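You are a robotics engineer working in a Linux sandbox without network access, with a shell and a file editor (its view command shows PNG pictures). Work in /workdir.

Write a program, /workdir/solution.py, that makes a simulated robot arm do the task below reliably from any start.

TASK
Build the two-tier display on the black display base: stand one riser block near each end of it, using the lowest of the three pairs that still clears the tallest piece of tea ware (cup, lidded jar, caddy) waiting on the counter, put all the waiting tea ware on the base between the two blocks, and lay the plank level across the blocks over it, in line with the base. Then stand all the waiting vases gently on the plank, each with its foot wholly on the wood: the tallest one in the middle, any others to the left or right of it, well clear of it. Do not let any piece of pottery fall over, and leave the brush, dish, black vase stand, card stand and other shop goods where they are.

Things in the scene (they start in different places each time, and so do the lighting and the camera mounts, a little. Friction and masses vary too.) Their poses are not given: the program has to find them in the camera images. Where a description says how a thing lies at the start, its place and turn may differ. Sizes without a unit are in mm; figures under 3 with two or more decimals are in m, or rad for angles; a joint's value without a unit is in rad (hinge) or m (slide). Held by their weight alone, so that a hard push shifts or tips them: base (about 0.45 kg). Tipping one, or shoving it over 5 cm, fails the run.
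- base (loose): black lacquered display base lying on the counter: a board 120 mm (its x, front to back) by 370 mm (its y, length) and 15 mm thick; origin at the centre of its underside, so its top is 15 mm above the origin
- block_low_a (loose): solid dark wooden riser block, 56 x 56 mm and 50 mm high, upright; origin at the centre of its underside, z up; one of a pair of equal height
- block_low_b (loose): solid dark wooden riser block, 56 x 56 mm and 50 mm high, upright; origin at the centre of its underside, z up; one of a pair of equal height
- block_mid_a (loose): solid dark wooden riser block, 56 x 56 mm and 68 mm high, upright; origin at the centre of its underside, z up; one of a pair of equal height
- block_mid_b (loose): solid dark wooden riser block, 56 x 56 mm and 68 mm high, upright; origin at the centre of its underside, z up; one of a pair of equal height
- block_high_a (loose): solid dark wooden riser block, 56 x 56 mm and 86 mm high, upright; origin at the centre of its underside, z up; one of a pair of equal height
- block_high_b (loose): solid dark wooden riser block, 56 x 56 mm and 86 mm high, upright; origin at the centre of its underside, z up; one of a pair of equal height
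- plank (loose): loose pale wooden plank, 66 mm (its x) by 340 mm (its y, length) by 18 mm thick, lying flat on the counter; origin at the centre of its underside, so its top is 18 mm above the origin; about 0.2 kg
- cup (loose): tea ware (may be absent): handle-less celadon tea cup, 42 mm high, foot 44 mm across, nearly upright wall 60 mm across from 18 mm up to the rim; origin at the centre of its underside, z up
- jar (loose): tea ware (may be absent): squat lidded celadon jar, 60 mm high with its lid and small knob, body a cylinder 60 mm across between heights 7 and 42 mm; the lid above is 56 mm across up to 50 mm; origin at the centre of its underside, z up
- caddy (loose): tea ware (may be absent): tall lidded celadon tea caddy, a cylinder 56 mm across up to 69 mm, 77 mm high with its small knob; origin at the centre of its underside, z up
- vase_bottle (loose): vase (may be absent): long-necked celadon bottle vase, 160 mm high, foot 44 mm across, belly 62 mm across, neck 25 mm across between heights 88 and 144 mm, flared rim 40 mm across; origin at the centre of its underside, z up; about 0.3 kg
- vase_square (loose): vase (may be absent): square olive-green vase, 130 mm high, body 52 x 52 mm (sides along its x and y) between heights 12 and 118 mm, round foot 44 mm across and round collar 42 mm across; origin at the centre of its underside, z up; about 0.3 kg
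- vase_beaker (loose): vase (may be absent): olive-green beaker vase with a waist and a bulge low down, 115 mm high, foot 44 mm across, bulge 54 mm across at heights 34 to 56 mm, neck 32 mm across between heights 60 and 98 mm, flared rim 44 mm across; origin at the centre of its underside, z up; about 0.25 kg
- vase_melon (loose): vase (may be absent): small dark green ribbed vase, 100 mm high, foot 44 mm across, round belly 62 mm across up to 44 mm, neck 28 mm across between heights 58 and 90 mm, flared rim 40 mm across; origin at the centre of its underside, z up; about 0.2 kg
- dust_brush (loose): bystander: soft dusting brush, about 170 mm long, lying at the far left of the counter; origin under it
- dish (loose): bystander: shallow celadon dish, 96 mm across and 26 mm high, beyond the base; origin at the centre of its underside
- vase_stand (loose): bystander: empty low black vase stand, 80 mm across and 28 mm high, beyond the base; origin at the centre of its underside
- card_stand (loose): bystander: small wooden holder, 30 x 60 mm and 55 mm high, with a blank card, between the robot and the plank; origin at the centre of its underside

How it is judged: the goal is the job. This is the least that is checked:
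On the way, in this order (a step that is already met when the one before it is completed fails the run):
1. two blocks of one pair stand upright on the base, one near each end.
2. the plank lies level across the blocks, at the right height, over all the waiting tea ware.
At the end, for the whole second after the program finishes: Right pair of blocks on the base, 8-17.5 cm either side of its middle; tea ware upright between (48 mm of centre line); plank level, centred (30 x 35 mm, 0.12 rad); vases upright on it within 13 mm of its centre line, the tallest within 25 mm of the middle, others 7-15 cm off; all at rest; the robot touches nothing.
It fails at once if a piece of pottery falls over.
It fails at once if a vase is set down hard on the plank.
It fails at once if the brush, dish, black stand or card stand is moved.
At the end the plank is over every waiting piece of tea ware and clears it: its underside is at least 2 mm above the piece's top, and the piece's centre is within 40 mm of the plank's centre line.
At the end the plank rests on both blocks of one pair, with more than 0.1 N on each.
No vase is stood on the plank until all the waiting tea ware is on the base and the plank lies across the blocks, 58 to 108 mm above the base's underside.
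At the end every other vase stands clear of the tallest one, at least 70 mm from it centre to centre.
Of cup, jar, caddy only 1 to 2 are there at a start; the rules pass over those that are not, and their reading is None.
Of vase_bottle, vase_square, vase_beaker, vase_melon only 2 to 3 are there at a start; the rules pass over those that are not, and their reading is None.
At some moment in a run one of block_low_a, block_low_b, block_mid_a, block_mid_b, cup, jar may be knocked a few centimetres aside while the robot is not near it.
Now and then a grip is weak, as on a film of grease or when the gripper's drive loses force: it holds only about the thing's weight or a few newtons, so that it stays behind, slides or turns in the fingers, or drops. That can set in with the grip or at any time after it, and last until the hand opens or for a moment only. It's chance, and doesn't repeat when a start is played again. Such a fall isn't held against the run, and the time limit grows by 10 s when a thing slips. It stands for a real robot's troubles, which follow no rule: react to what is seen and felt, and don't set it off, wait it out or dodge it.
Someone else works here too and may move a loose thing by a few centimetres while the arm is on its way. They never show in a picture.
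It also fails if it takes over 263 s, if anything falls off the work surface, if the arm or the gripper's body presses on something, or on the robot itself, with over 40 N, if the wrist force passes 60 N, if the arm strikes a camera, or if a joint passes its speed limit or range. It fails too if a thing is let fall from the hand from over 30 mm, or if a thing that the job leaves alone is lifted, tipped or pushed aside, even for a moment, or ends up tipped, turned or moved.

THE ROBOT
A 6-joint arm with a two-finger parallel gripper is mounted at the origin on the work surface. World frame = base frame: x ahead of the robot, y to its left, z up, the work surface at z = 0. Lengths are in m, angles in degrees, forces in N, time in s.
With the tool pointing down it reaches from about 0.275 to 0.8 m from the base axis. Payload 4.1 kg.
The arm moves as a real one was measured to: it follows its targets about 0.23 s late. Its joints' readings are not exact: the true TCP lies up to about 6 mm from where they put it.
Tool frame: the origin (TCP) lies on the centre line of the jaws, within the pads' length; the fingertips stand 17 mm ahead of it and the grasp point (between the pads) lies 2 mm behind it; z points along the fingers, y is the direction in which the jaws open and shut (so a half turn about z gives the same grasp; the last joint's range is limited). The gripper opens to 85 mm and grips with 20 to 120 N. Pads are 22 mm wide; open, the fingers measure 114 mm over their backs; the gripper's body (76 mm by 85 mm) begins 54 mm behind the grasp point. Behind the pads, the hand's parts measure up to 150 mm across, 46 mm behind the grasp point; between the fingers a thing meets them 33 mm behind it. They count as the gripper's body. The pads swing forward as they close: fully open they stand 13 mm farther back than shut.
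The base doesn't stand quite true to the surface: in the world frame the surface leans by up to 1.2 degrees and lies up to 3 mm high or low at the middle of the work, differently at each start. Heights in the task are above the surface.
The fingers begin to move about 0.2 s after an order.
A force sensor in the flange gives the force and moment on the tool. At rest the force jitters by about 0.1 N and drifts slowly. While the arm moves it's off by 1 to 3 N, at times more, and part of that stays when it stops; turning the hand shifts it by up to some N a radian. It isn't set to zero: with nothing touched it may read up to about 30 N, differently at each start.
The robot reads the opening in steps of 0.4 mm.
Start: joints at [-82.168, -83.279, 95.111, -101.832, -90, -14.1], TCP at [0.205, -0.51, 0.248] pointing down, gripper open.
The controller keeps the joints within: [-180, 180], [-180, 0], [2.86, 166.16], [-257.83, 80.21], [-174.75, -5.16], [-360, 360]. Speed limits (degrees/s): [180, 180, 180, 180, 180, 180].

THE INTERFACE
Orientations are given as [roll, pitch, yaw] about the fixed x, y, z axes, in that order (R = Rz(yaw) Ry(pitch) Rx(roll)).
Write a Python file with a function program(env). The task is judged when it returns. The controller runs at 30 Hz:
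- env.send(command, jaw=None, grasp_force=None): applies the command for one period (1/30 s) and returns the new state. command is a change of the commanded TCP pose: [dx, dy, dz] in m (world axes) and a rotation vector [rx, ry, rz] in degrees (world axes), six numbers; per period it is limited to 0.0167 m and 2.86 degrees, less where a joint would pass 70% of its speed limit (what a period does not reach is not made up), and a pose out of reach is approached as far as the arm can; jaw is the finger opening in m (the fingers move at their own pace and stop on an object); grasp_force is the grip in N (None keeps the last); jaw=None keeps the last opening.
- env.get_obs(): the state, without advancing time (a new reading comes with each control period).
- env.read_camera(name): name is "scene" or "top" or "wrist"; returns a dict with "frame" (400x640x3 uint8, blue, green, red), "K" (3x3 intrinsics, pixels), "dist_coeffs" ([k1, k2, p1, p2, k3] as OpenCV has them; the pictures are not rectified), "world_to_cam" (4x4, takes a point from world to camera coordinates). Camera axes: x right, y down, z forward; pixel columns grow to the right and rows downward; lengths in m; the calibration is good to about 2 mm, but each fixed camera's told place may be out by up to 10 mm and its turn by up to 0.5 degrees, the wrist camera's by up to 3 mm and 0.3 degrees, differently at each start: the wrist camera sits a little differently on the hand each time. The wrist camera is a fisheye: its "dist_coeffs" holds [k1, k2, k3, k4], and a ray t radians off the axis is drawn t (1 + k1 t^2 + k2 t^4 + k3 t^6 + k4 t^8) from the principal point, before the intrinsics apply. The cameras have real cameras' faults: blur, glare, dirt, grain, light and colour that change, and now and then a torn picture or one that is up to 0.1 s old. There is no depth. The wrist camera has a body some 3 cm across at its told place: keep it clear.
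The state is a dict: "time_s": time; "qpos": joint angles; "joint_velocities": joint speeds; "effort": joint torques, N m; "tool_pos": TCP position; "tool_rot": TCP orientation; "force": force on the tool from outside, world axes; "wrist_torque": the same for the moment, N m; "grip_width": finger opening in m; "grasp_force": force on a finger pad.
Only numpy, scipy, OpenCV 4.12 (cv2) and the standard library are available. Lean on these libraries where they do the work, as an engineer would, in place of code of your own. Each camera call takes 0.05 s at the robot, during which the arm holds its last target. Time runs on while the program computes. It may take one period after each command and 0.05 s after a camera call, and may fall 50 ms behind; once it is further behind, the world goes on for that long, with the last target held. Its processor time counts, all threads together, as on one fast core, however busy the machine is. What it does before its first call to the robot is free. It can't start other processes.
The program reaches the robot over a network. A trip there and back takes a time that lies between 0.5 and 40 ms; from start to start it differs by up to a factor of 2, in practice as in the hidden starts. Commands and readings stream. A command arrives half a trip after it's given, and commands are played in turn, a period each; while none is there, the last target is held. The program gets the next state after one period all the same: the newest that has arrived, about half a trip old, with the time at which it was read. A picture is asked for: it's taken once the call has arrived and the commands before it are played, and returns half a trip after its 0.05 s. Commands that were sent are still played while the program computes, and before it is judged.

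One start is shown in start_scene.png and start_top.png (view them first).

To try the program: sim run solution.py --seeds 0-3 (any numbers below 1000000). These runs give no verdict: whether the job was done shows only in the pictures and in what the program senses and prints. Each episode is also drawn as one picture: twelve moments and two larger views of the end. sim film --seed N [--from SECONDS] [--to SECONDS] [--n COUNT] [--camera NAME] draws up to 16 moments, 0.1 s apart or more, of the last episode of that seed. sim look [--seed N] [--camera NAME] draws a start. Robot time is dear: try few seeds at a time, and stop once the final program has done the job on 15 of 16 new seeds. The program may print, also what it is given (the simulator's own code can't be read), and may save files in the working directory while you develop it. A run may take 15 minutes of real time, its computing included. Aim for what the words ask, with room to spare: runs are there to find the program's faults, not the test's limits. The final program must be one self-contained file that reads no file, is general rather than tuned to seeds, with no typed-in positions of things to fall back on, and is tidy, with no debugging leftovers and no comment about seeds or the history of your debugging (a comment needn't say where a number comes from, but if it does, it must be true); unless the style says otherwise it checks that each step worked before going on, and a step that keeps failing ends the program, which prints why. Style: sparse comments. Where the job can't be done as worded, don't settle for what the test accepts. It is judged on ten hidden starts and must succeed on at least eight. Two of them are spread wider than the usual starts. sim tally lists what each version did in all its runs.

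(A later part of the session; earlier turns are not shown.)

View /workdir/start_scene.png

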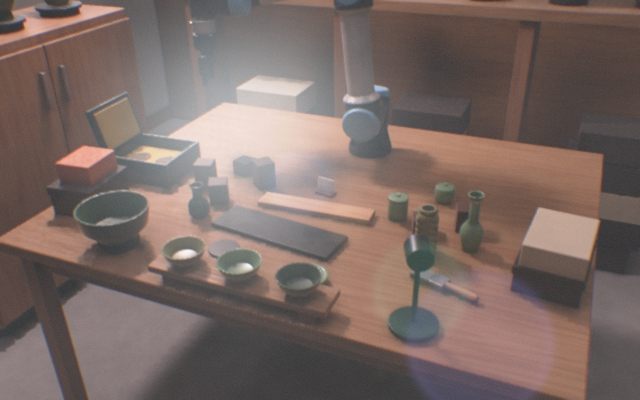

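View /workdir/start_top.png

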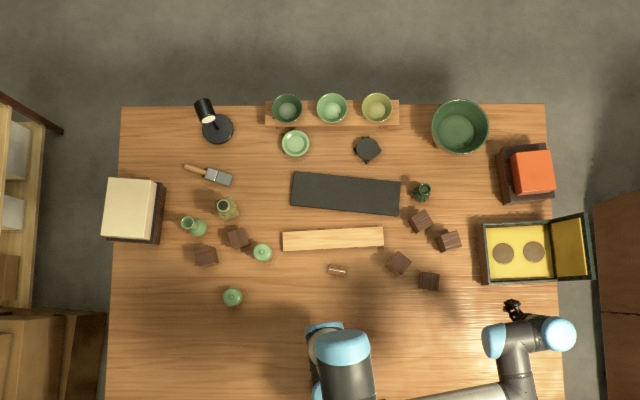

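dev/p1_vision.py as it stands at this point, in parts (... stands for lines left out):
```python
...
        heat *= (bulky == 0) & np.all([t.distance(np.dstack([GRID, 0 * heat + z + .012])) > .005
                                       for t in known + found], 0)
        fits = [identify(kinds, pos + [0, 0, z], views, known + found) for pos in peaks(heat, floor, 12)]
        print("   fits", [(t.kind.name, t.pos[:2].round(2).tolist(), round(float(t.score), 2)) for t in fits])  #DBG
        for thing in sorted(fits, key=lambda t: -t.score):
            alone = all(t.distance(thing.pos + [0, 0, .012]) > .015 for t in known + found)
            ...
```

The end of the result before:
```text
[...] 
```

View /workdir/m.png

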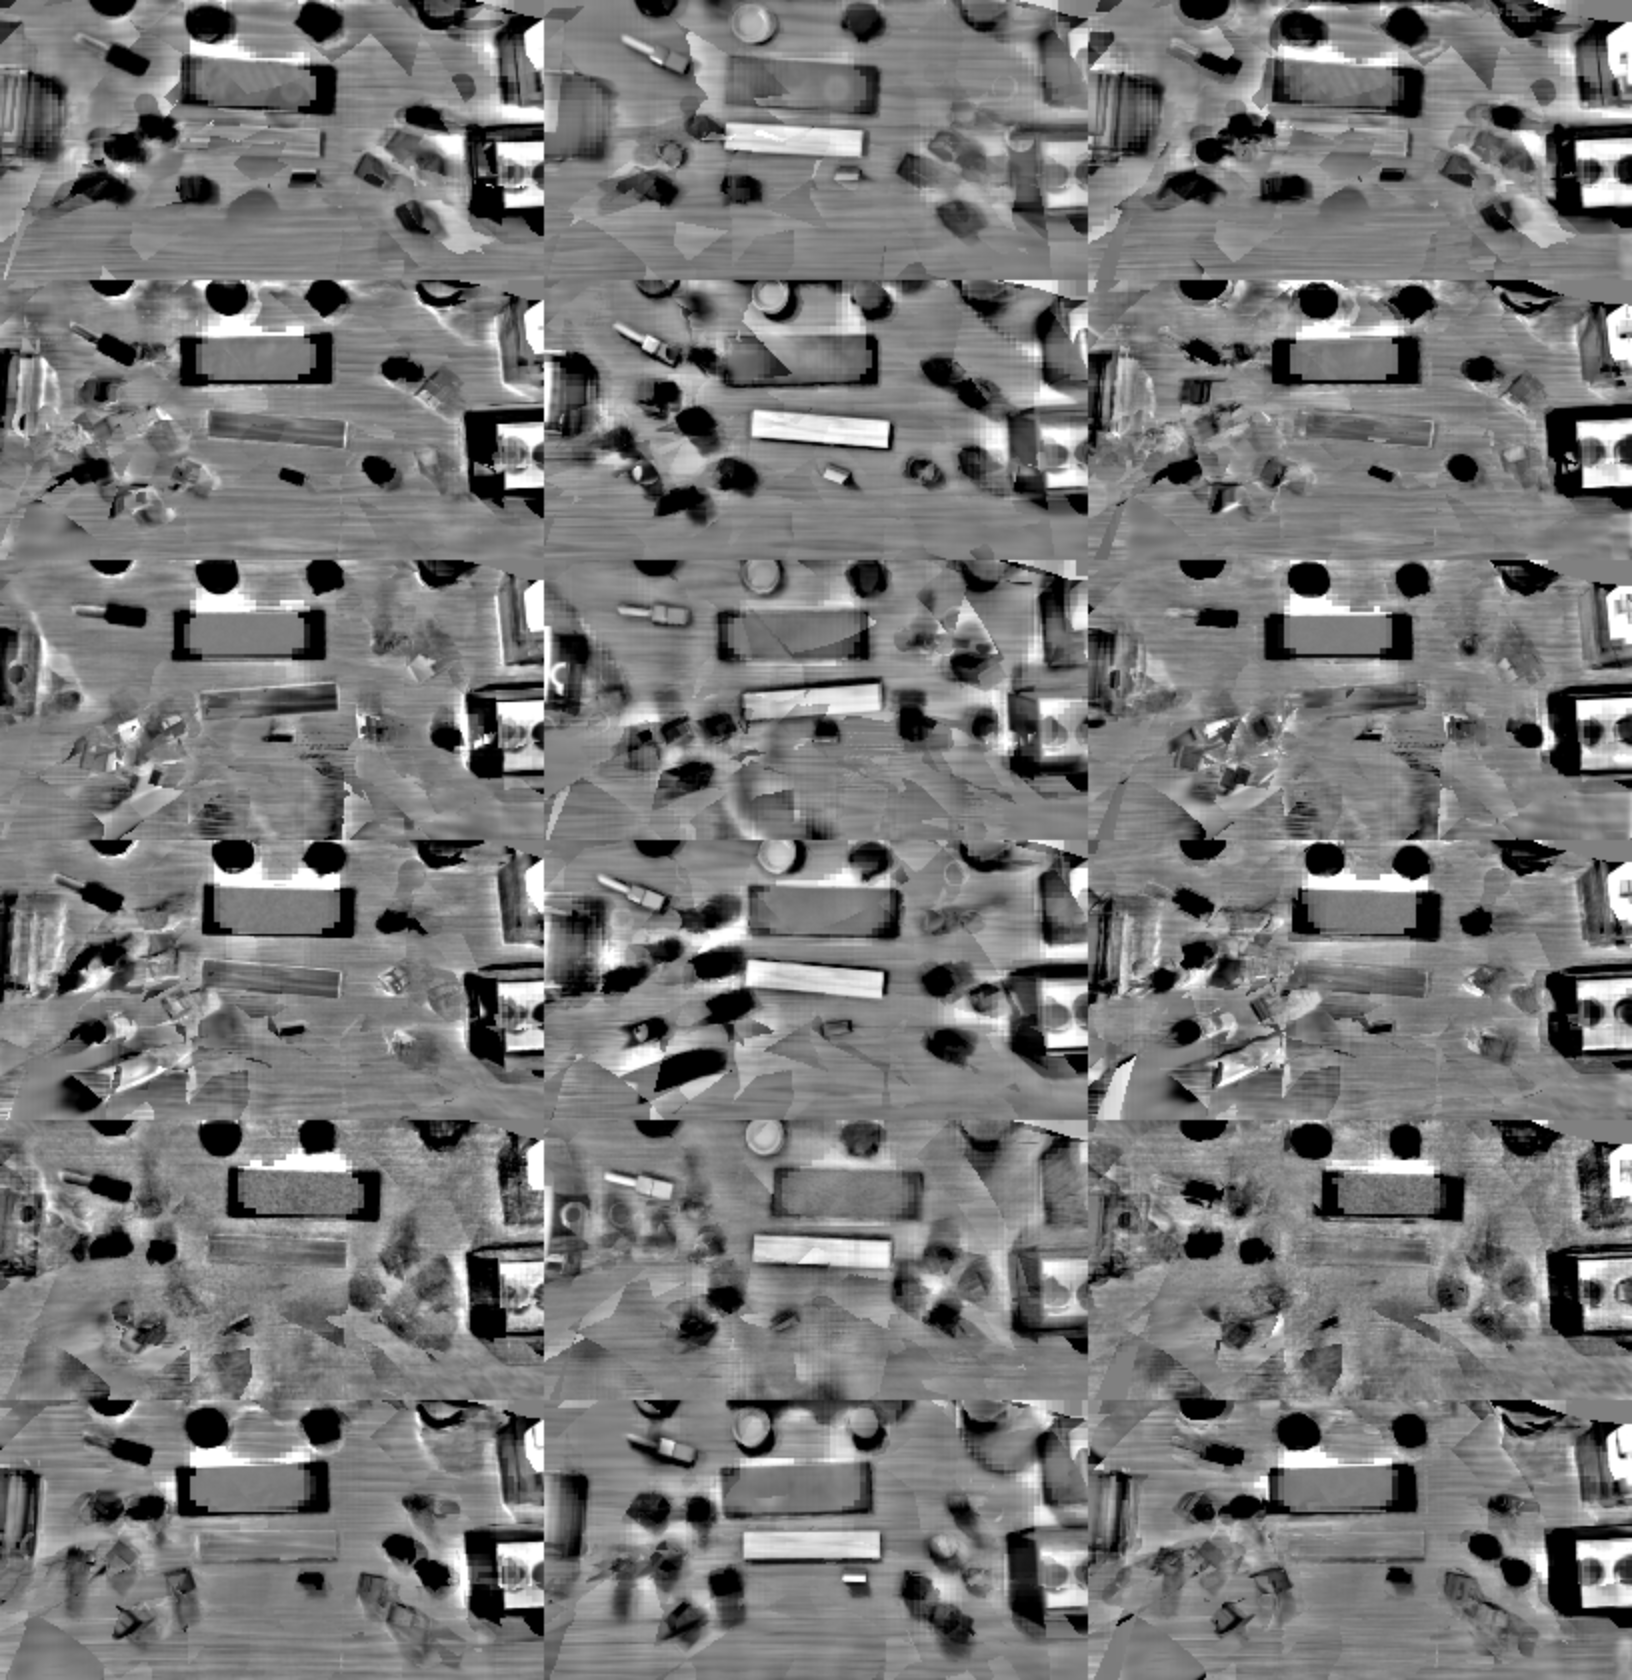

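```bash
cd /workdir/dev; python3 - <<'E'
from ed import *
between(V,"def support(","def search(",'''SIDES = np.array([np.cos(np.arange(8) * np.pi / 4), np.sin(np.arange(8) * np.pi / 4)])


def support(thing, views, others=()):
    """Edge evidence for the thing's pose; it counts for less if one side has none, or little of it shows."""
    total = seen = 0
    for view in views:
        if trace := view.trace(thing, others):
            contrast = view.contrast(trace.uv, trace, thing.tint, 1.5)
            weight = np.maximum(trace.normal @ SIDES, 0) ** 2 * trace.outline[:, None]
            sides = (contrast @ weight / (weight.sum(0) + 1e-9))[weight.sum(0) > 3]
            total += trace.share * (.6 * contrast.mean() + .4 * sides.min(initial=contrast.mean()))
            seen += trace.share
    return total / max(seen, .3 if thing.kind.period == 180 else .55)


''')
edit(V,("thing.score = support(thing, views, others)[0]","thing.score = support(thing, views, others)"),
("5), things)[0]","5), things)"),
("views = [v for v in views if v.sees(v.project(pos + [[0, 0, .04]]))[0]]","around = pos + [[.025, 0, .05], [-.025, 0, .05], [0, .025, .05], [0, -.025, .05]]\n    views = [v for v in views if v.sees(v.project(around)).sum() >= 3]"),
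("DISH = Kind(\"dish\", \"bystander\", GREEN, 0, 0, profile=((24, 0), (38, 12), (48, 24), (48, 26)))\nSTAND = Kind(\"vase stand\", \"bystander\", BLACK, 0, 0, profile=((36, 0), (36, 14), (40, 20), (40, 28)))\n","DISH = Kind(\"dish\", \"bystander\", GREEN, 0, 0, profile=((24, 0), (38, 12), (48, 24), (48, 26)))\n"),
)
between(V,"def identify(","def disc(",'''def brown_topped(block, views):
    ticks = [-.018, 0, .018]
    top = block.world(np.stack(np.meshgrid(ticks, ticks, [block.kind.height]), -1).reshape(-1, 3))
    _, green, warmth = np.median([np.median(sample(v.colour, v.project(top)), 0) for v in views], 0)
    return green < -.05 and warmth > -.45


def identify(kinds, pos, views, others):
    """The kinds that may stand near pos, each in its best pose."""
    views, fits = best_views(pos, views, 5), {}
    if len(views) < 2:
        return []

    def fit(kind, start, yaws, reach, step):
        thing = refine(search(kind, start, yaws if kind.period else [0.], views[:4], reach, step, others), views, others)
        if kind not in fits or thing.score > fits[kind].score:
            fits[kind] = thing

    for kind in kinds:
        fit(kind, pos, np.arange(0, 90, 10.), .025, .005)
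    best = max(fits.values(), key=lambda t: t.score)
    if best.kind in BLOCKS and best.score > .12:
        for kind in kinds:
            fit(kind, best.pos, best.yaw + np.arange(-12, 13, 6.), .012, .003)
        return [t for t in fits.values() if brown_topped(t, views)]
    if best.kind in (CUP, JAR):
        return [fits[CUP if open_topped(fits[CUP], views[:4]) else JAR]]
    return [best]


''')
edit(V,("((POTTERY + [DISH], .15, .36), (BLOCKS + [STAND], .03, .2))","((POTTERY + [DISH], .15, .28), (BLOCKS, .03, .17))"),
("fits = [identify(kinds, pos + [0, 0, z], views, known + found) for pos in peaks(heat, floor, 12)]","fits = [t for pos in peaks(heat, floor, 12) for t in identify(kinds, pos, views, known + found)]"),
("def find_standing(views, known, z=0.):","def find_standing(views, known):"),
("standing on the level z, apart","standing on the counter, apart"),
("overhead(views, z + .03)","overhead(views, .03)"),("0 * heat + z + .012","np.full(heat.shape, .012)"),
('''print("   fits", [(t.kind.name, t.pos[:2].round(2).tolist(), round(float(t.score), 2)) for t in fits])''','''print("   fits", " | ".join(f"{t.kind.name[:6]} {t.pos[0]:.2f},{t.pos[1]:.2f} {t.score:.2f}" for t in fits))'''))
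between(V,"def find_goods(","def seek(",'''def find_goods(views, things):
    """Map of the distance to whatever else stands on the counter."""
    points = np.dstack([GRID, np.full(GRID.shape[:2], .012)])
    beside = np.min([t.distance(points) - .1 * t.kind.height for t in things], 0)
    large = not_counter(overhead(views, .04)) & (beside > .012)
    cool = cv2.morphologyEx(agreed(overhead(views, .015)[..., 2], .6), cv2.MORPH_BLACKHAT, disc(.025)) > .14
    small = cv2.morphologyEx((cool & (beside > .04)).astype(np.uint8), cv2.MORPH_OPEN, np.ones((2, 2)))
    taken = cv2.morphologyEx(large, cv2.MORPH_OPEN, disc(.005)) | cv2.dilate(small, disc(.01))
    return (ndimage.distance_transform_edt(taken == 0) - ndimage.distance_transform_edt(taken)).astype(np.float32) * CELL


''')
edit(V,("[:3]\n    return max((refine","[:5]\n    return max((refine"))
s=open(R).read()
s=s[:s.index("# ---------------------------------------------------------------- the job")]
s+='''# ---------------------------------------------------------------- the job

SURVEY_HEIGHT = .29
SURVEY = ((.31, -.30, -90), (.54, -.27, -80), (.48, -.44, -20), (.32, -.42, 0), (.33, -.19, 0), (.52, -.12, 0),
          (.52, .12, 0), (.33, .17, 0), (.32, .40, 0), (.49, .41, 20), (.60, .26, 80), (.38, .28, 105))
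BLOCK_OFFSET, TEA_OFFSET, VASE_OFFSET = .130, .044, .105
# How far across and along its board a thing may stand from its place: while in reach, and once built over.
SLACK = {"block": ((.012, .016), (.022, .030)), "tea": ((.014, .016), (.030, .030)),
         "plank": ((.012, .016), (.022, .026)), "vase": ((.007, .014), (.007, .014))}
GOODS_HEIGHT = .12
STRAY_HEIGHT = .07  # of a thing that may have been knocked anywhere unseen
TRIES = 5


@dataclass
class Grasp:
    pos: np.ndarray
    yaw: float
    width: float
    room: float = 0.


class Display:
    def __init__(self, env):
        self.env, self.rig = env, Rig()
        self.arm = Arm(env, self.rig)
        self.things, self.risers, self.slots = [], [], {}
        self.base = self.plank = self.goods = self.grasp = None

    def say(self, text):
        print(f"{self.arm.state['time_s']:6.1f} s  {text}")

    def others(self, thing):
        return [t for t in self.things if t is not thing]

    def role(self, role):
        return sorted((t for t in self.things if t.kind.role == role), key=lambda t: -t.kind.height)

    # ------------------------------------------------------------ what belongs where

    def assign_slots(self):
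        """Each thing's offset along its board, in building order."""
        def leftwards(things):
            return sorted(things, key=lambda t: self.base.local(t.pos)[1])

        tea, (tallest, *rest) = leftwards(self.role("tea")), self.role("vase")
        self.slots = dict(zip(leftwards(self.risers), (-BLOCK_OFFSET, BLOCK_OFFSET)))
        self.slots.update(zip(tea, (-TEA_OFFSET, TEA_OFFSET) if len(tea) == 2 else (0,)))
        self.slots.update({self.plank: 0, tallest: 0})
        sides = (-1, 1) if len(rest) == 2 else (np.copysign(1, self.base.local(rest[0].pos)[1]),)
        self.slots.update(zip(leftwards(rest), VASE_OFFSET * np.array(sides)))

    def goal(self, thing):
        """The board the thing belongs on, and its place there."""
        board = self.plank if thing.kind.role == "vase" else self.base
        height = board.kind.height + (self.risers[0].kind.height if thing is self.plank else 0)
        return board, board.world([0, self.slots[thing], height])

    def load_on(self, thing):
        """What has been built over the thing, the topmost first."""
        if thing.kind.role == "vase" or self.plank.pos[2] < .04:
            return []
        vases = [t for t in self.role("vase")[::-1] if t.pos[2] > .04]
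        return vases if thing is self.plank else vases + [self.plank]

    def in_place(self, thing):
        board, spot = self.goal(thing)
        off = np.abs((thing.pos - spot) @ turn(board.yaw))
        loaded = bool(self.load_on(thing))
        askew = thing is self.plank and abs(wrap(thing.yaw - board.yaw, 180)) > (5 if loaded else 3)
        return np.all(off < (*SLACK[thing.kind.role][loaded], .007)) and not askew

    def level_under(self, thing, xy):
        """The height of what the thing would stand on at xy."""
        def covers(board):
            return board is not thing and np.all(np.abs(board.local(np.r_[xy, 0])[:2]) < board.kind.box[1, :2])

        if thing is self.plank:
            return self.goal(thing)[1][2] if covers(self.base) else 0.
        if covers(self.plank) and (thing.kind.role == "vase" or self.plank.pos[2] < .04):
            return self.plank.top
        return self.base.top if covers(self.base) else 0.

    # ------------------------------------------------------------ looking

    def picture(self, hand=OPEN_HAND):
        self.arm.settle()
        return View(self.env.read_camera("wrist"), self.rig, hand)

    def survey(self):
        for attempt in range(3):
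            views = []
            for x, y, yaw in SURVEY[::-1 if attempt % 2 else 1]:
                self.arm.move(np.array([x, y, SURVEY_HEIGHT - .025 * attempt]), yaw)
                views.append(self.picture())
            self.things = find_things(views, self.rig)
            self.arm.sync()
            self.base, self.plank = self.things[:2]
            self.say("found " + ", ".join(t.kind.name for t in self.things))
            for t in self.things: print("      ", t.kind.name, t.pos.round(4), round(t.yaw, 1), round(t.score, 2))  #DBG
            for M in (self.rig.mount, self.rig.counter): print("      ", (M[:3, 3] * 1000).round(1), Rotation.from_matrix(M[:3, :3]).as_rotvec(degrees=True).round(2))  #DBG
            tea = self.role("tea")
            if 1 <= len(tea) <= 2 and 2 <= len(self.role("vase")) <= 3:
                riser = next(k for k in BLOCKS if k.height > tea[0].kind.height + .002)
                self.risers = [t for t in self.things if t.kind is riser]
                if len(self.risers) == 2 and (len(self.role("block")) == 6 or attempt > 0):
                    self.goods = find_goods(views, self.things)
                    return
        raise Failure("could not make out the tea ware, the vases and the blocks")

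    def track(self, thing, views, sure=.6, reach=.08):
        """Brings the thing's pose up to date if it shows with that share of its usual score; returns whether so."""
        others, usual = self.others(thing), max(thing.score, .25)
        fit = refine(replace(thing), views, others)
        first = fit.score  #DBG
        if fit.score < .7 * usual:
            around = thing.pos[:2] + (reach + .02) * np.array([(0, 0), (1, 0), (-1, 0), (0, 1), (0, -1)])
            levels = {thing.pos[2]} if thing.kind.period == 180 else {self.level_under(thing, xy) for xy in around}
            moved = seek(thing, views, others, levels, reach)
            if moved.score > max((1 + sure / 2) * fit.score + .03, sure * usual):
                fit = moved
        shift = np.linalg.norm(fit.pos - thing.pos)
        print(f"      track {thing.kind.name}: {first:.2f} {fit.score:.2f}/{thing.score:.2f} d={((fit.pos - thing.pos) * 1000).round(1)} {fit.yaw - thing.yaw:.1f}" + ("" if fit.score >= .8 * sure * usual else " UNSEEN"))  #DBG
        if fit.score < .8 * sure * usual:
            return False
        if shift > .012:
            self.say(f"the {thing.kind.name} is {shift / MM:.0f} mm from where it was expected")
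        thing.pos, thing.yaw = fit.pos, fit.yaw
        return True

    def look(self, focus, held=None):
        """Takes a picture and follows the things that show well in it; returns whether focus was seen."""
        view = self.picture(FULL_HAND if held else OPEN_HAND)
        seen = self.track(focus, [view])
        for thing in self.others(focus):
            if thing is not held and thing.kind is not DISH and thing.distance(focus.pos + [0, 0, .01]) < .19:
                trace = view.trace(thing, self.things)
                if trace and trace.share > .75:
                    self.track(thing, [view], sure=.8)
        return seen

    def hunt(self, thing):
        """Looks from several sides for a thing that is not where it was."""
        self.say(f"searching for the {thing.kind.name}")
        views = []
        for dx, dy in ((-.13, -.10), (-.02, -.02), (-.13, .07)):
            xy = thing.pos[:2] + [dx, dy]
            xy *= np.clip(np.hypot(*xy), .33, .72) / np.hypot(*xy)
            self.travel(np.r_[xy, SURVEY_HEIGHT], 0.)
            views.append(self.picture())
        if not any(self.track(thing, views, sure, reach) for sure, reach in ((.7, .08), (.7, .2), (.45, .08))):
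            raise Failure(f"the {thing.kind.name} cannot be found standing upright")

    def inspect(self):
        """Looks over the display from the front, where it is also possible to see under the plank."""
        side, views = np.copysign(1, self.arm.yaw), []
        ahead = -.28 if self.plank.pos[2] > .04 else -.15
        for along in sorted((-.16 * side, -.03 * side), key=lambda y: abs(y - self.base.local(self.arm.pos)[1])):
            self.travel(self.base.world([ahead, along, .2]), self.base.yaw + 90 * side)
            self.arm.move(np.r_[self.arm.pos[:2], .2])
            views.append(self.picture())
        built = [t for t in self.slots if t.pos[2] > .008 and t.kind.role != "vase"]
        for thing in [self.base] + built:
            if not self.track(thing, views, sure=.7) and not self.load_on(thing):
                self.hunt(thing)

    # ------------------------------------------------------------ planning

    def clearance(self, points, skip):
        """Least distance of each set of points from the known things, and from the shop goods."""
        xy = points.reshape(-1, 3)[:, :2]
        lo, hi = xy.min(0) - .05, xy.max(0) + .05
        near = [t for t in self.things if t not in skip
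                and np.all(t.pos[:2] + t.kind.radius > lo) and np.all(t.pos[:2] - t.kind.radius < hi)]
        known = np.min([t.distance(points).min(-1) for t in near] + [np.ones(points.shape[:-2])], 0)
        side, above = on_grid(self.goods, points), points[..., 2] - GOODS_HEIGHT
        return known, np.where(above > 0, np.hypot(np.maximum(side, 0), above), side).min(-1)

    def hover_height(self, thing, xy, yaw):
        """The lowest height over the thing at which the hand can open fully."""
        heights = thing.top + (.11 if thing is self.plank else .045) + np.arange(0, .2, .01)
        points = hand_points(OPEN, OPEN) @ turn(yaw).T + [*xy, 0]
        known, goods = self.clearance(points + heights[:, None, None] * [0, 0, 1], [thing])
        return heights[np.argmax((known > .015) & (goods > 0))]

    def travel(self, goal, yaw, held=None, stop=None):
        """Up and across to above the goal, no higher than it takes to clear everything on the way."""
        arm, points = self.arm, hand_points(OPEN, 0)
        if held:
            body = body_points(held.kind) @ turn(held.yaw - arm.yaw).T
            points = np.vstack([points, body + turn(-arm.yaw) @ (held.pos - arm.pos)])
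        steps = int(max(np.linalg.norm(goal[:2] - arm.pos[:2]) / .025, abs(yaw - arm.yaw) / (6 if held else 12))) + 2
        swept = np.vstack([points @ turn(a).T + [*xy, 0] for xy, a in
                           zip(np.linspace(arm.pos[:2], goal[:2], steps), np.linspace(arm.yaw, yaw, steps))])
        heights = np.arange(STRAY_HEIGHT + .015 - points[:, 2].min() if held else .2, .5, .01)
        first = bisect_left(heights[:-1], True, key=lambda z: min(self.clearance(swept + [0, 0, z], [held])) > .032)
        z = max(heights[first], min(arm.pos[2], goal[2]))
        legs = [(np.r_[arm.pos[:2], z], arm.yaw)] if z > arm.pos[2] + .001 else []
        legs.append((np.r_[goal[:2], max(z, goal[2])], yaw))
        return all(self.shift(pos, a, held, .28 if held else .36, stop) for pos, a in legs)

    def plan_grasp(self, thing, keep=None):
        """The grasp with the most room round the hand, preferring little turning and the yaw kept so far."""
        kind, options, cost = thing.kind, [], []
        if kind.period:
            yaws = wrap(thing.yaw + (90 if kind is PLANK else 0) + np.arange(0, 360, kind.period))
        else:
            yaws = wrap((self.arm.yaw if keep is None else keep) + np.arange(0, 360, 10))
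        # Spare opening, and the hand's offset from the middle, along the pads and upwards.
        styles = [(.014, 0, 0)] if kind is PLANK else [(.022, 0, 0), (.012, 0, 0), (.012, 0, .007)]
        if kind in BLOCKS:
            styles += [(.012, along, lift) for along in (-.012, .012) for lift in (0, .007)]
        for yaw in yaws:
            if keep is not None and abs(wrap(yaw - keep)) < 30:
                yaw = keep + wrap(yaw - keep)
            turning = abs(yaw - self.arm.yaw) + abs(abs(yaw) - 90) + (0 if keep is None else 2 * abs(yaw - keep))
            for spare, along, lift in styles:
                width = min(kind.grip + spare + (.008 if kind.role == "vase" else 0), OPEN)
                options.append(Grasp(thing.pos + turn(yaw) @ [along, 0, kind.grasp_height + lift], yaw, width))
                cost.append((.022 - spare) / 5 + lift / 2 + abs(along) / 2 + 1.5e-5 * turning)
        points = np.array([hand_points(g.width, kind.grip) @ turn(g.yaw).T + g.pos for g in options])
        known, goods = self.clearance(points, [thing])
        fingers = self.clearance(points[:, :18], [thing])[1]
        merit = (np.minimum(known, .016) + 2 * np.minimum(known, .005) + .7 * np.clip(fingers, -.01, .014)
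                 + .25 * np.clip(goods, -.02, .014) - cost)
        best = merit.argmax()
        g = options[best]; print(f"      grasp {g.yaw:.0f} {g.width:.3f} {(g.pos - thing.pos).round(3)} room {known[best]:.3f} fingers {fingers[best]:.3f} goods {goods[best]:.3f}")  #DBG
        return replace(options[best], room=known[best])

    def obstacle(self, thing, grasp):
        points = hand_points(grasp.width, thing.kind.grip) @ turn(grasp.yaw).T + grasp.pos
        return min(self.others(thing), key=lambda t: t.distance(points).min())

    def free_spot(self, thing, away_from=None):
        """The nearest place on the counter with room for the held thing and the hand."""
        arm = self.arm
        spots = np.vstack([thing.pos[:2], GRID[::3, ::3].reshape(-1, 2)])
        radius = np.hypot(*spots.T)
        spots = spots[(radius > .34) & (radius < .72) & (spots[:, 0] > .24) & (np.abs(spots[:, 1]) < .5)]
        if away_from:
            spots = spots[np.hypot(*(spots - away_from.pos[:2]).T) > .15]
        spots = np.c_[spots[np.argsort(np.hypot(*(spots - thing.pos[:2]).T))], np.zeros(len(spots))]
        hand = hand_points(OPEN, 0) @ turn(arm.yaw).T + arm.pos - thing.pos
        body = body_points(thing.kind) @ turn(thing.yaw).T + [0, 0, .012]
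        points = np.vstack([hand, body, .5 * body])
        for batch in np.array_split(spots, len(spots) // 40):
            free = np.minimum(*self.clearance(batch[:, None] + points, [thing])) > .016
            if free.any():
                return batch[free.argmax()]
        raise Failure(f"there is no free place for the {thing.kind.name}")

    def over_goal(self, thing, gap):
        """The hand's pose for the held thing over its place, with the jaws across the board to centre it."""
        arm, (board, spot) = self.arm, self.goal(thing)
        yaws = board.yaw + np.array([-90., 90.])
        yaw = yaws[np.argmin(np.abs(yaws - arm.yaw) - 20 * np.sign(self.slots[thing]) * np.array([-1, 1]))]
        return spot + turn(yaw - arm.yaw) @ (arm.pos - thing.pos) + [0, 0, gap], yaw

    # ------------------------------------------------------------ handling

    def shift(self, pos, yaw, held, speed, stop=None):
        """Moves the hand, and with it the pose of what it holds."""
        start, yaw0 = self.arm.pos, self.arm.yaw
        done = self.arm.move(pos, yaw, speed, stop)
        if held:
            held.pos = self.arm.pos + turn(self.arm.yaw - yaw0) @ (held.pos - start)
            held.yaw += self.arm.yaw - yaw0
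        return done

    def approach(self, thing):
        """Brings the hand just above the thing, following it if it has moved; returns the grasp."""
        arm, grasp = self.arm, self.plan_grasp(thing)

        def aligned():
            return np.linalg.norm(grasp.pos[:2] - arm.pos[:2]) < .012 and abs(grasp.yaw - arm.yaw) < 8

        for _ in range(8):
            above = np.r_[grasp.pos[:2], self.hover_height(thing, grasp.pos[:2], grasp.yaw)]
            if not aligned():
                self.travel(above, grasp.yaw)
            elif arm.pos[2] > above[2] + .015:
                arm.move(above, grasp.yaw, .25)
            seen = self.look(thing)
            if not seen:
                self.hunt(thing)
            grasp = self.plan_grasp(thing, grasp.yaw)
            if seen and aligned() and arm.pos[2] < above[2] + .016:
                return grasp
        raise Failure(f"the {thing.kind.name} cannot be pinned down")

    def pick(self, thing, grasp):
        """Returns whether the fingers have closed on the thing."""
        arm, kind = self.arm, thing.kind
        self.grasp, arm.jaw = grasp, grasp.width
        arm.move(np.r_[grasp.pos[:2], arm.pos[2]], grasp.yaw, .1)
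        arm.move(np.r_[grasp.pos[:2], thing.top + fingertip(grasp.width) + .008], speed=.15)
        free = arm.mean_force(5)
        if not arm.move(grasp.pos, speed=.03, stop=lambda: np.linalg.norm(arm.force - free) > 6):
            arm.back_off(.004)
            self.say(f"the hand met something on the way down to the {kind.name}")
            self.withdraw(thing)
            return False
        # The plank is too thin to trust the camera's height: the fingertips feel for the counter.
        if kind is PLANK and thing.pos[2] < .008 and arm.lower_to_touch(fingertip(grasp.width)):
            arm.move(arm.pos + [0, 0, fingertip(kind.grip) - fingertip(grasp.width) + .003], speed=.05)
        arm.wait(.1)
        arm.slide_jaw(kind.grip - .004, .05)
        arm.jaw = 0
        arm.wait_for_jaw()
        print(f"      closed {arm.width:.4f} force {arm.state['grasp_force']:.1f} dF {(arm.force - free) @ turn(arm.yaw)}")  #DBG
        if abs(arm.width - kind.grip) > .006:
            self.say(f"the fingers closed to {arm.width / MM:.0f} mm, not on the {kind.name}")
            self.release(thing)
            return False
        across = turn(arm.yaw)[:, 1]
        thing.pos = thing.pos + across * (across @ (arm.pos - thing.pos))
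        return True

    def withdraw(self, thing):
        arm = self.arm
        arm.move(np.r_[arm.pos[:2], max(self.hover_height(thing, arm.pos[:2], arm.yaw), arm.pos[2])], speed=.2)
        arm.jaw = OPEN

    def release(self, thing):
        arm = self.arm
        arm.jaw = arm.width
        arm.slide_jaw(max(self.grasp.width, arm.width), .07)
        arm.wait(.3)
        self.withdraw(thing)

    def dropped(self, thing):
        return self.arm.width < thing.kind.grip - .022

    def set_down(self, thing, spot):
        """Lowers the held thing onto the spot, allowing for its having slid in the fingers, and lets go."""
        arm = self.arm
        rest = arm.pos + spot - thing.pos
        gap = .03 if arm.width > thing.kind.grip - .004 else .045
        if arm.pos[2] > rest[2] + gap and not self.dropped(thing):
            self.shift(rest + [0, 0, gap], arm.yaw, thing, .15, lambda: self.dropped(thing))
        if self.dropped(thing):
            self.say(f"the {thing.kind.name} is out of the fingers")
            spot = np.r_[thing.pos[:2], self.level_under(thing, thing.pos[:2])]
            arm.wait(.5)
        elif not arm.lower_to_touch(rest[2]):
            self.say(f"the {thing.kind.name} was not felt to touch down")
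        thing.pos = spot
        self.release(thing)

    def put_aside(self, thing, spot):
        arm = self.arm
        if np.linalg.norm(spot[:2] - thing.pos[:2]) > .002:
            self.travel(arm.pos + spot - thing.pos + [0, 0, .03], arm.yaw, thing, lambda: self.dropped(thing))
        self.set_down(thing, spot)

    def rescue(self, thing, start):
        """The grip has weakened: puts the thing down at the nearest safe place."""
        self.say(f"the grip on the {thing.kind.name} is weak")
        print("      at", thing.pos, self.arm.width)  #DBG
        if np.linalg.norm(thing.pos[:2] - start[:2]) < .006 or self.dropped(thing):
            return self.set_down(thing, start)
        spot, goal = self.free_spot(thing), self.goal(thing)[1]
        if np.linalg.norm(goal - thing.pos) > np.linalg.norm(spot - thing.pos):
            return self.put_aside(thing, spot)
        self.travel(*self.over_goal(thing, .045), thing, lambda: self.dropped(thing))
        self.set_down(thing, goal)

    def carry(self, thing):
        """Takes the held thing to its place and sets it down there, or nearer if the grip weakens."""
        arm, start = self.arm, thing.pos.copy()
        if not (self.shift(arm.pos + [0, 0, .02], arm.yaw, thing, .06, arm.weak)
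                and self.travel(*self.over_goal(thing, .05), thing, arm.weak)):
            return self.rescue(thing, start)
        self.look(self.goal(thing)[0], thing)
        pos, yaw = self.over_goal(thing, 0)
        self.shift(np.r_[pos[:2], arm.pos[2]], yaw, thing, .15)
        self.set_down(thing, self.goal(thing)[1])

    def check(self, thing):
        """Looks at a thing that has just been let go."""
        arm = self.arm
        arm.move(np.r_[arm.pos[:2], max(arm.pos[2], thing.top + (.16 if thing is self.plank else .09))])
        if not self.look(thing):
            self.hunt(thing)

    def clear_away(self, thing, away_from):
        """Stands a thing that is in the way on a free part of the counter."""
        self.say(f"moving the {thing.kind.name} out of the way of the {away_from.kind.name}")
        if thing.kind in (BASE, DISH) or (grasp := self.approach(thing)).room < 0:
            raise Failure(f"there is no room for the hand round the {away_from.kind.name}")
        if self.pick(thing, grasp):
            self.put_aside(thing, self.free_spot(thing, away_from))
            self.check(thing)

    def fetch(self, thing):
        self.say(f"fetching the {thing.kind.name}")
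        grasp = self.approach(thing)
        if self.in_place(thing) or self.next_thing() is not thing:
            return
        if grasp.room < .001:
            self.clear_away(self.obstacle(thing, grasp), thing)
        elif self.pick(thing, grasp):
            self.carry(thing)
            self.check(thing)
            print("      off", (((thing.pos - self.goal(thing)[1]) @ turn(self.base.yaw)) * 1000).round(1), round(wrap(thing.yaw - self.base.yaw, 90), 1))  #DBG

    def next_thing(self):
        return next((t for t in self.slots if not self.in_place(t)), None)

    def build(self):
        """Puts the first thing that is out of place into place, until none is; each finished tier is inspected."""
        self.survey()
        self.assign_slots()
        tries, inspected = Counter(), 0
        while True:
            thing = self.next_thing()
            tier = {"block": 0, "tea": 0, "plank": 1, "vase": 2}[thing.kind.role] if thing else 3
            if tier > inspected:
                self.inspect()
            elif not thing:
                return self.say("the display is complete")
            else:
                load = self.load_on(thing)
                moving = load[0] if load else thing
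                tries[moving] += 1
                if tries[moving] > TRIES:
                    raise Failure(f"the {moving.kind.name} is still not where it should be after {TRIES} tries")
                if load:
                    self.clear_away(moving, thing)
                else:
                    self.fetch(thing)
            inspected = tier


LOG = []  #DBG
def program(env):
    try:
        Display(env).build()
    except Failure as reason:
        print(f"stopped: {reason}")
'''
open(R,'w').write(s)
edit(V,("from dataclasses import","from bisect import bisect_left\nfrom collections import Counter\nfrom dataclasses import"))
edit(R,("self.jaw, self.grip = OPEN, 40\n        self.sync()","self.jaw, self.yaw = OPEN, 0.\n        self.sync()"),
('''        near = getattr(self, "yaw", 0.)
        self.pos, self.yaw = self.actual, near + wrap(np.degrees(np.arctan2(axis[1], axis[0])) - near)''','''        self.pos = self.actual
        self.yaw += wrap(np.degrees(np.arctan2(axis[1], axis[0])) - self.yaw)'''),
("self.grip / 2","GRIP / 2"),("grasp_force=self.grip","grasp_force=GRIP"),("OPEN = .085\n","OPEN = .085\nGRIP = 50\n"),
('f"   touch','f"      touch'),('f"   then','f"      then'))
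E
sh build.sh; cd ..; sed -i 's/,DISH,STAND/,DISH/; s/for n,p,y,sc in s\[.things.\]\]/for n,p,y,sc in s["things"] if n in KINDS]/' dev/show.py
cat > dev/t6.py <<'E'
import sys
sys.path.insert(0,'dev')
from show import *
G=[]
for a in sys.argv[1:]:
    k,*o=a.split(',');S=load(k)['shots'];o=int(o[0]) if o else 0;n=9 if k[0]=='b' else 12;sh=S[o:o+n]
    t0=time.process_time();rig=Rig();V=[View(s,rig) for s in sh]
    print(a);T=find_things(V,rig);g=find_goods(V,T);print('  ',round(time.process_time()-t0,1),[(t.kind.name,round(t.score,2)) for t in T])
    m=np.dstack([agreed(overhead(V,.02)[...,0],.5)]*3)*100+128;m[g<0]*=[.3,.3,1.5];G.append(m[::-1,::-1].clip(0,255).astype(np.uint8))
G+=[G[0]*0]*(-len(G)%3)
cv2.imwrite('m.png',cv2.resize(np.vstack([np.hstack(G[i:i+3]) for i in range(0,len(G),3)]),None,fx=2,fy=2))
E
OMP_NUM_THREADS=1 python3 dev/t6.py b2 b3 b4 b5 b6 b7
```

View /workdir/m.png

```text
b2
   fits bottle 0.55,-0.37 0.59 | cup 0.47,0.37 0.49 | jar 0.36,-0.64 0.19 | dish 0.79,0.16 0.64 | dish 0.79,0.16 0.64 | caddy 0.47,-0.59 0.21 | melon  0.53,0.29 0.33
   fits low bl 0.38,0.41 0.28 | mid bl 0.38,0.41 0.29 | low bl 0.43,-0.40 0.11 | mid bl 0.43,-0.40 0.15 | high b 0.43,-0.40 0.24 | low bl 0.42,-0.25 0.17 | mid bl 0.42,-0.25 0.23 | high b 0.42,-0.24 0.29 | low bl 0.48,-0.32 0.18 | mid bl 0.48,-0.32 0.21 | high b 0.48,-0.32 0.17 | low bl 0.31,-0.34 0.30 | low bl 0.38,0.20 0.27 | mid bl 0.41,-0.47 0.09 | low bl 0.38,0.20 0.29 | high b 0.46,0.56 0.10 | mid bl 0.55,-0.01 0.09 | low bl 0.48,0.62 0.10 | high b 0.14,-0.35 0.06
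   3.1 [('base', 0.39), ('plank', 0.44), ('dish', 0.66), ('bottle vase', 0.59), ('cup', 0.55), ('melon vase', 0.35), ('low block', 0.36), ('mid block', 0.33), ('low block', 0.28), ('high block', 0.3), ('high block', 0.27), ('mid block', 0.22)]
b3
   fits cup 0.38,-0.26 0.69 | melon  0.62,-0.31 0.48 | caddy 0.37,0.43 0.61 | jar 0.36,-0.64 0.22 | caddy 0.47,-0.59 0.20 | jar 0.46,-0.61 0.23 | dish 0.81,0.11 0.69 | square 0.45,0.49 0.54 | beaker 0.66,0.29 0.51
   fits low bl 0.31,0.34 0.28 | mid bl 0.31,0.33 0.32 | high b 0.31,0.33 0.16 | low bl 0.39,-0.39 0.20 | mid bl 0.39,-0.39 0.27 | high b 0.39,-0.40 0.39 | low bl 0.50,0.31 0.34 | mid bl 0.49,0.31 0.35 | high b 0.49,0.31 0.45 | low bl 0.56,-0.40 0.23 | mid bl 0.56,-0.40 0.42 | high b 0.56,-0.40 0.24 | low bl 0.37,0.21 0.36 | mid bl 0.37,0.21 0.30 | high b 0.37,0.21 0.24 | low bl 0.56,0.41 0.28 | mid bl 0.56,0.41 0.19 | mid bl 0.51,0.57 0.18 | high b 0.51,0.57 0.15 | high b 0.78,0.30 0.09
   3.7 [('base', 0.5), ('plank', 0.52), ('cup', 0.69), ('dish', 0.71), ('caddy', 0.61), ('square vase', 0.54), ('beaker vase', 0.52), ('melon vase', 0.48), ('high block', 0.46), ('mid block', 0.42), ('high block', 0.4), ('low block', 0.41), ('mid block', 0.38), ('low block', 0.28)]
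b4
   fits jar 0.41,-0.43 0.58 | dish 0.81,0.13 0.70 | square 0.50,0.50 0.51 | jar 0.48,-0.69 0.25 | beaker 0.36,-0.67 0.19 | beaker 0.63,-0.28 0.52
   fits low bl 0.43,-0.25 0.32 | mid bl 0.43,-0.25 0.47 | high b 0.43,-0.25 0.25 | low bl 0.58,-0.38 0.21 | mid bl 0.58,-0.38 0.27 | high b 0.58,-0.38 0.49 | low bl 0.42,0.25 0.32 | mid bl 0.43,0.25 0.24 | high b 0.43,0.25 0.22 | low bl 0.31,0.30 0.32 | mid bl 0.31,0.30 0.40 | high b 0.31,0.30 0.23 | low bl 0.35,0.42 0.33 | mid bl 0.35,0.42 0.17 | high b 0.35,0.42 0.16 | low bl 0.42,0.35 0.19 | mid bl 0.42,0.35 0.18 | high b 0.42,0.34 0.28 | mid bl 0.22,-0.26 0.05
   3.3 [('base', 0.49), ('plank', 0.45), ('dish', 0.7), ('jar', 0.61), ('beaker vase', 0.54), ('square vase', 0.49), ('high block', 0.49), ('mid block', 0.47), ('mid block', 0.41), ('low block', 0.39), ('low block', 0.35), ('high block', 0.3)]
b5
   fits bottle 0.64,-0.29 0.62 | melon  0.50,0.49 0.48 | dish 0.81,0.09 0.71 | caddy 0.56,0.40 0.64 | square 0.64,0.29 0.51 | jar 0.37,0.43 0.61 | jar 0.35,-0.69 0.24 | dish 0.35,-0.53 0.23
   fits low bl 0.43,0.23 0.35 | mid bl 0.42,0.23 0.35 | high b 0.42,0.23 0.36 | low bl 0.28,0.32 0.35 | low bl 0.53,0.26 0.29 | mid bl 0.53,0.26 0.29 | high b 0.53,0.26 0.45 | low bl 0.45,-0.42 0.37 | mid bl 0.45,-0.42 0.27 | low bl 0.49,-0.31 0.25 | mid bl 0.49,-0.31 0.35 | high b 0.49,-0.31 0.25 | low bl 0.33,-0.33 0.41 | mid bl 0.33,-0.33 0.21 | high b 0.33,-0.33 0.25
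   3.8 [('base', 0.52), ('plank', 0.52), ('dish', 0.74), ('caddy', 0.67), ('bottle vase', 0.64), ('jar', 0.61), ('square vase', 0.61), ('melon vase', 0.51), ('high block', 0.44), ('low block', 0.44), ('low block', 0.39), ('high block', 0.36), ('mid block', 0.37)]
b6
   fits cup 0.52,0.27 0.57 | caddy 0.54,0.38 0.60 | dish 0.81,0.12 0.70 | caddy 0.47,-0.60 0.23 | jar 0.36,-0.68 0.24 | beaker 0.63,0.30 0.55 | square 0.53,0.49 0.44 | caddy 0.47,-0.60 0.23
   fits low bl 0.31,0.30 0.26 | low bl 0.39,0.23 0.26 | mid bl 0.39,0.23 0.25 | high b 0.39,0.22 0.33 | low bl 0.43,-0.40 0.25 | mid bl 0.43,-0.39 0.15 | low bl 0.34,-0.33 0.18 | mid bl 0.34,-0.32 0.34 | high b 0.34,-0.32 0.18 | low bl 0.41,-0.23 0.18 | mid bl 0.41,-0.23 0.25 | high b 0.42,-0.23 0.17 | low bl 0.50,-0.31 0.17 | mid bl 0.50,-0.31 0.19 | high b 0.50,-0.31 0.26 | low bl 0.50,-0.31 0.16 | mid bl 0.50,-0.31 0.22 | high b 0.50,-0.31 0.27
   3.6 [('base', 0.46), ('plank', 0.44), ('dish', 0.7), ('caddy', 0.62), ('cup', 0.6), ('beaker vase', 0.57), ('square vase', 0.51), ('mid block', 0.35), ('high block', 0.33), ('high block', 0.27), ('low block', 0.33), ('mid block', 0.26), ('low block', 0.28)]
b7
   fits cup 0.42,-0.40 0.66 | jar 0.48,-0.32 0.60 | dish 0.77,0.16 0.69 | melon  0.58,0.29 0.46 | beaker 0.59,-0.36 0.57 | jar 0.36,-0.67 0.23 | square 0.44,0.48 0.47
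   fits low bl 0.39,0.22 0.29 | mid bl 0.39,0.22 0.31 | high b 0.39,0.22 0.43 | low bl 0.31,-0.33 0.24 | mid bl 0.31,-0.33 0.23 | high b 0.31,-0.33 0.36 | low bl 0.30,0.32 0.39 | mid bl 0.30,0.32 0.23 | low bl 0.46,0.37 0.27 | mid bl 0.46,0.37 0.45 | high b 0.46,0.37 0.25 | low bl 0.38,-0.25 0.29 | mid bl 0.38,-0.25 0.37 | high b 0.38,-0.25 0.24 | low bl 0.49,0.62 0.16 | low bl 0.58,0.40 0.48 | mid bl 0.58,0.40 0.25 | low bl 0.42,-0.10 0.15 | mid bl 0.42,-0.10 0.19 | high b 0.43,-0.10 0.18 | mid bl 0.42,0.03 0.09 | low bl 0.54,-0.02 0.10 | low bl 0.58,0.40 0.48 | mid bl 0.58,0.40 0.25
   3.6 [('base', 0.48), ('plank', 0.52), ('dish', 0.71), ('cup', 0.69), ('jar', 0.6), ('beaker vase', 0.59), ('square vase', 0.49), ('melon vase', 0.46), ('low block', 0.49), ('mid block', 0.45), ('high block', 0.44), ('low block', 0.42), ('mid block', 0.37), ('high block', 0.41)]
```

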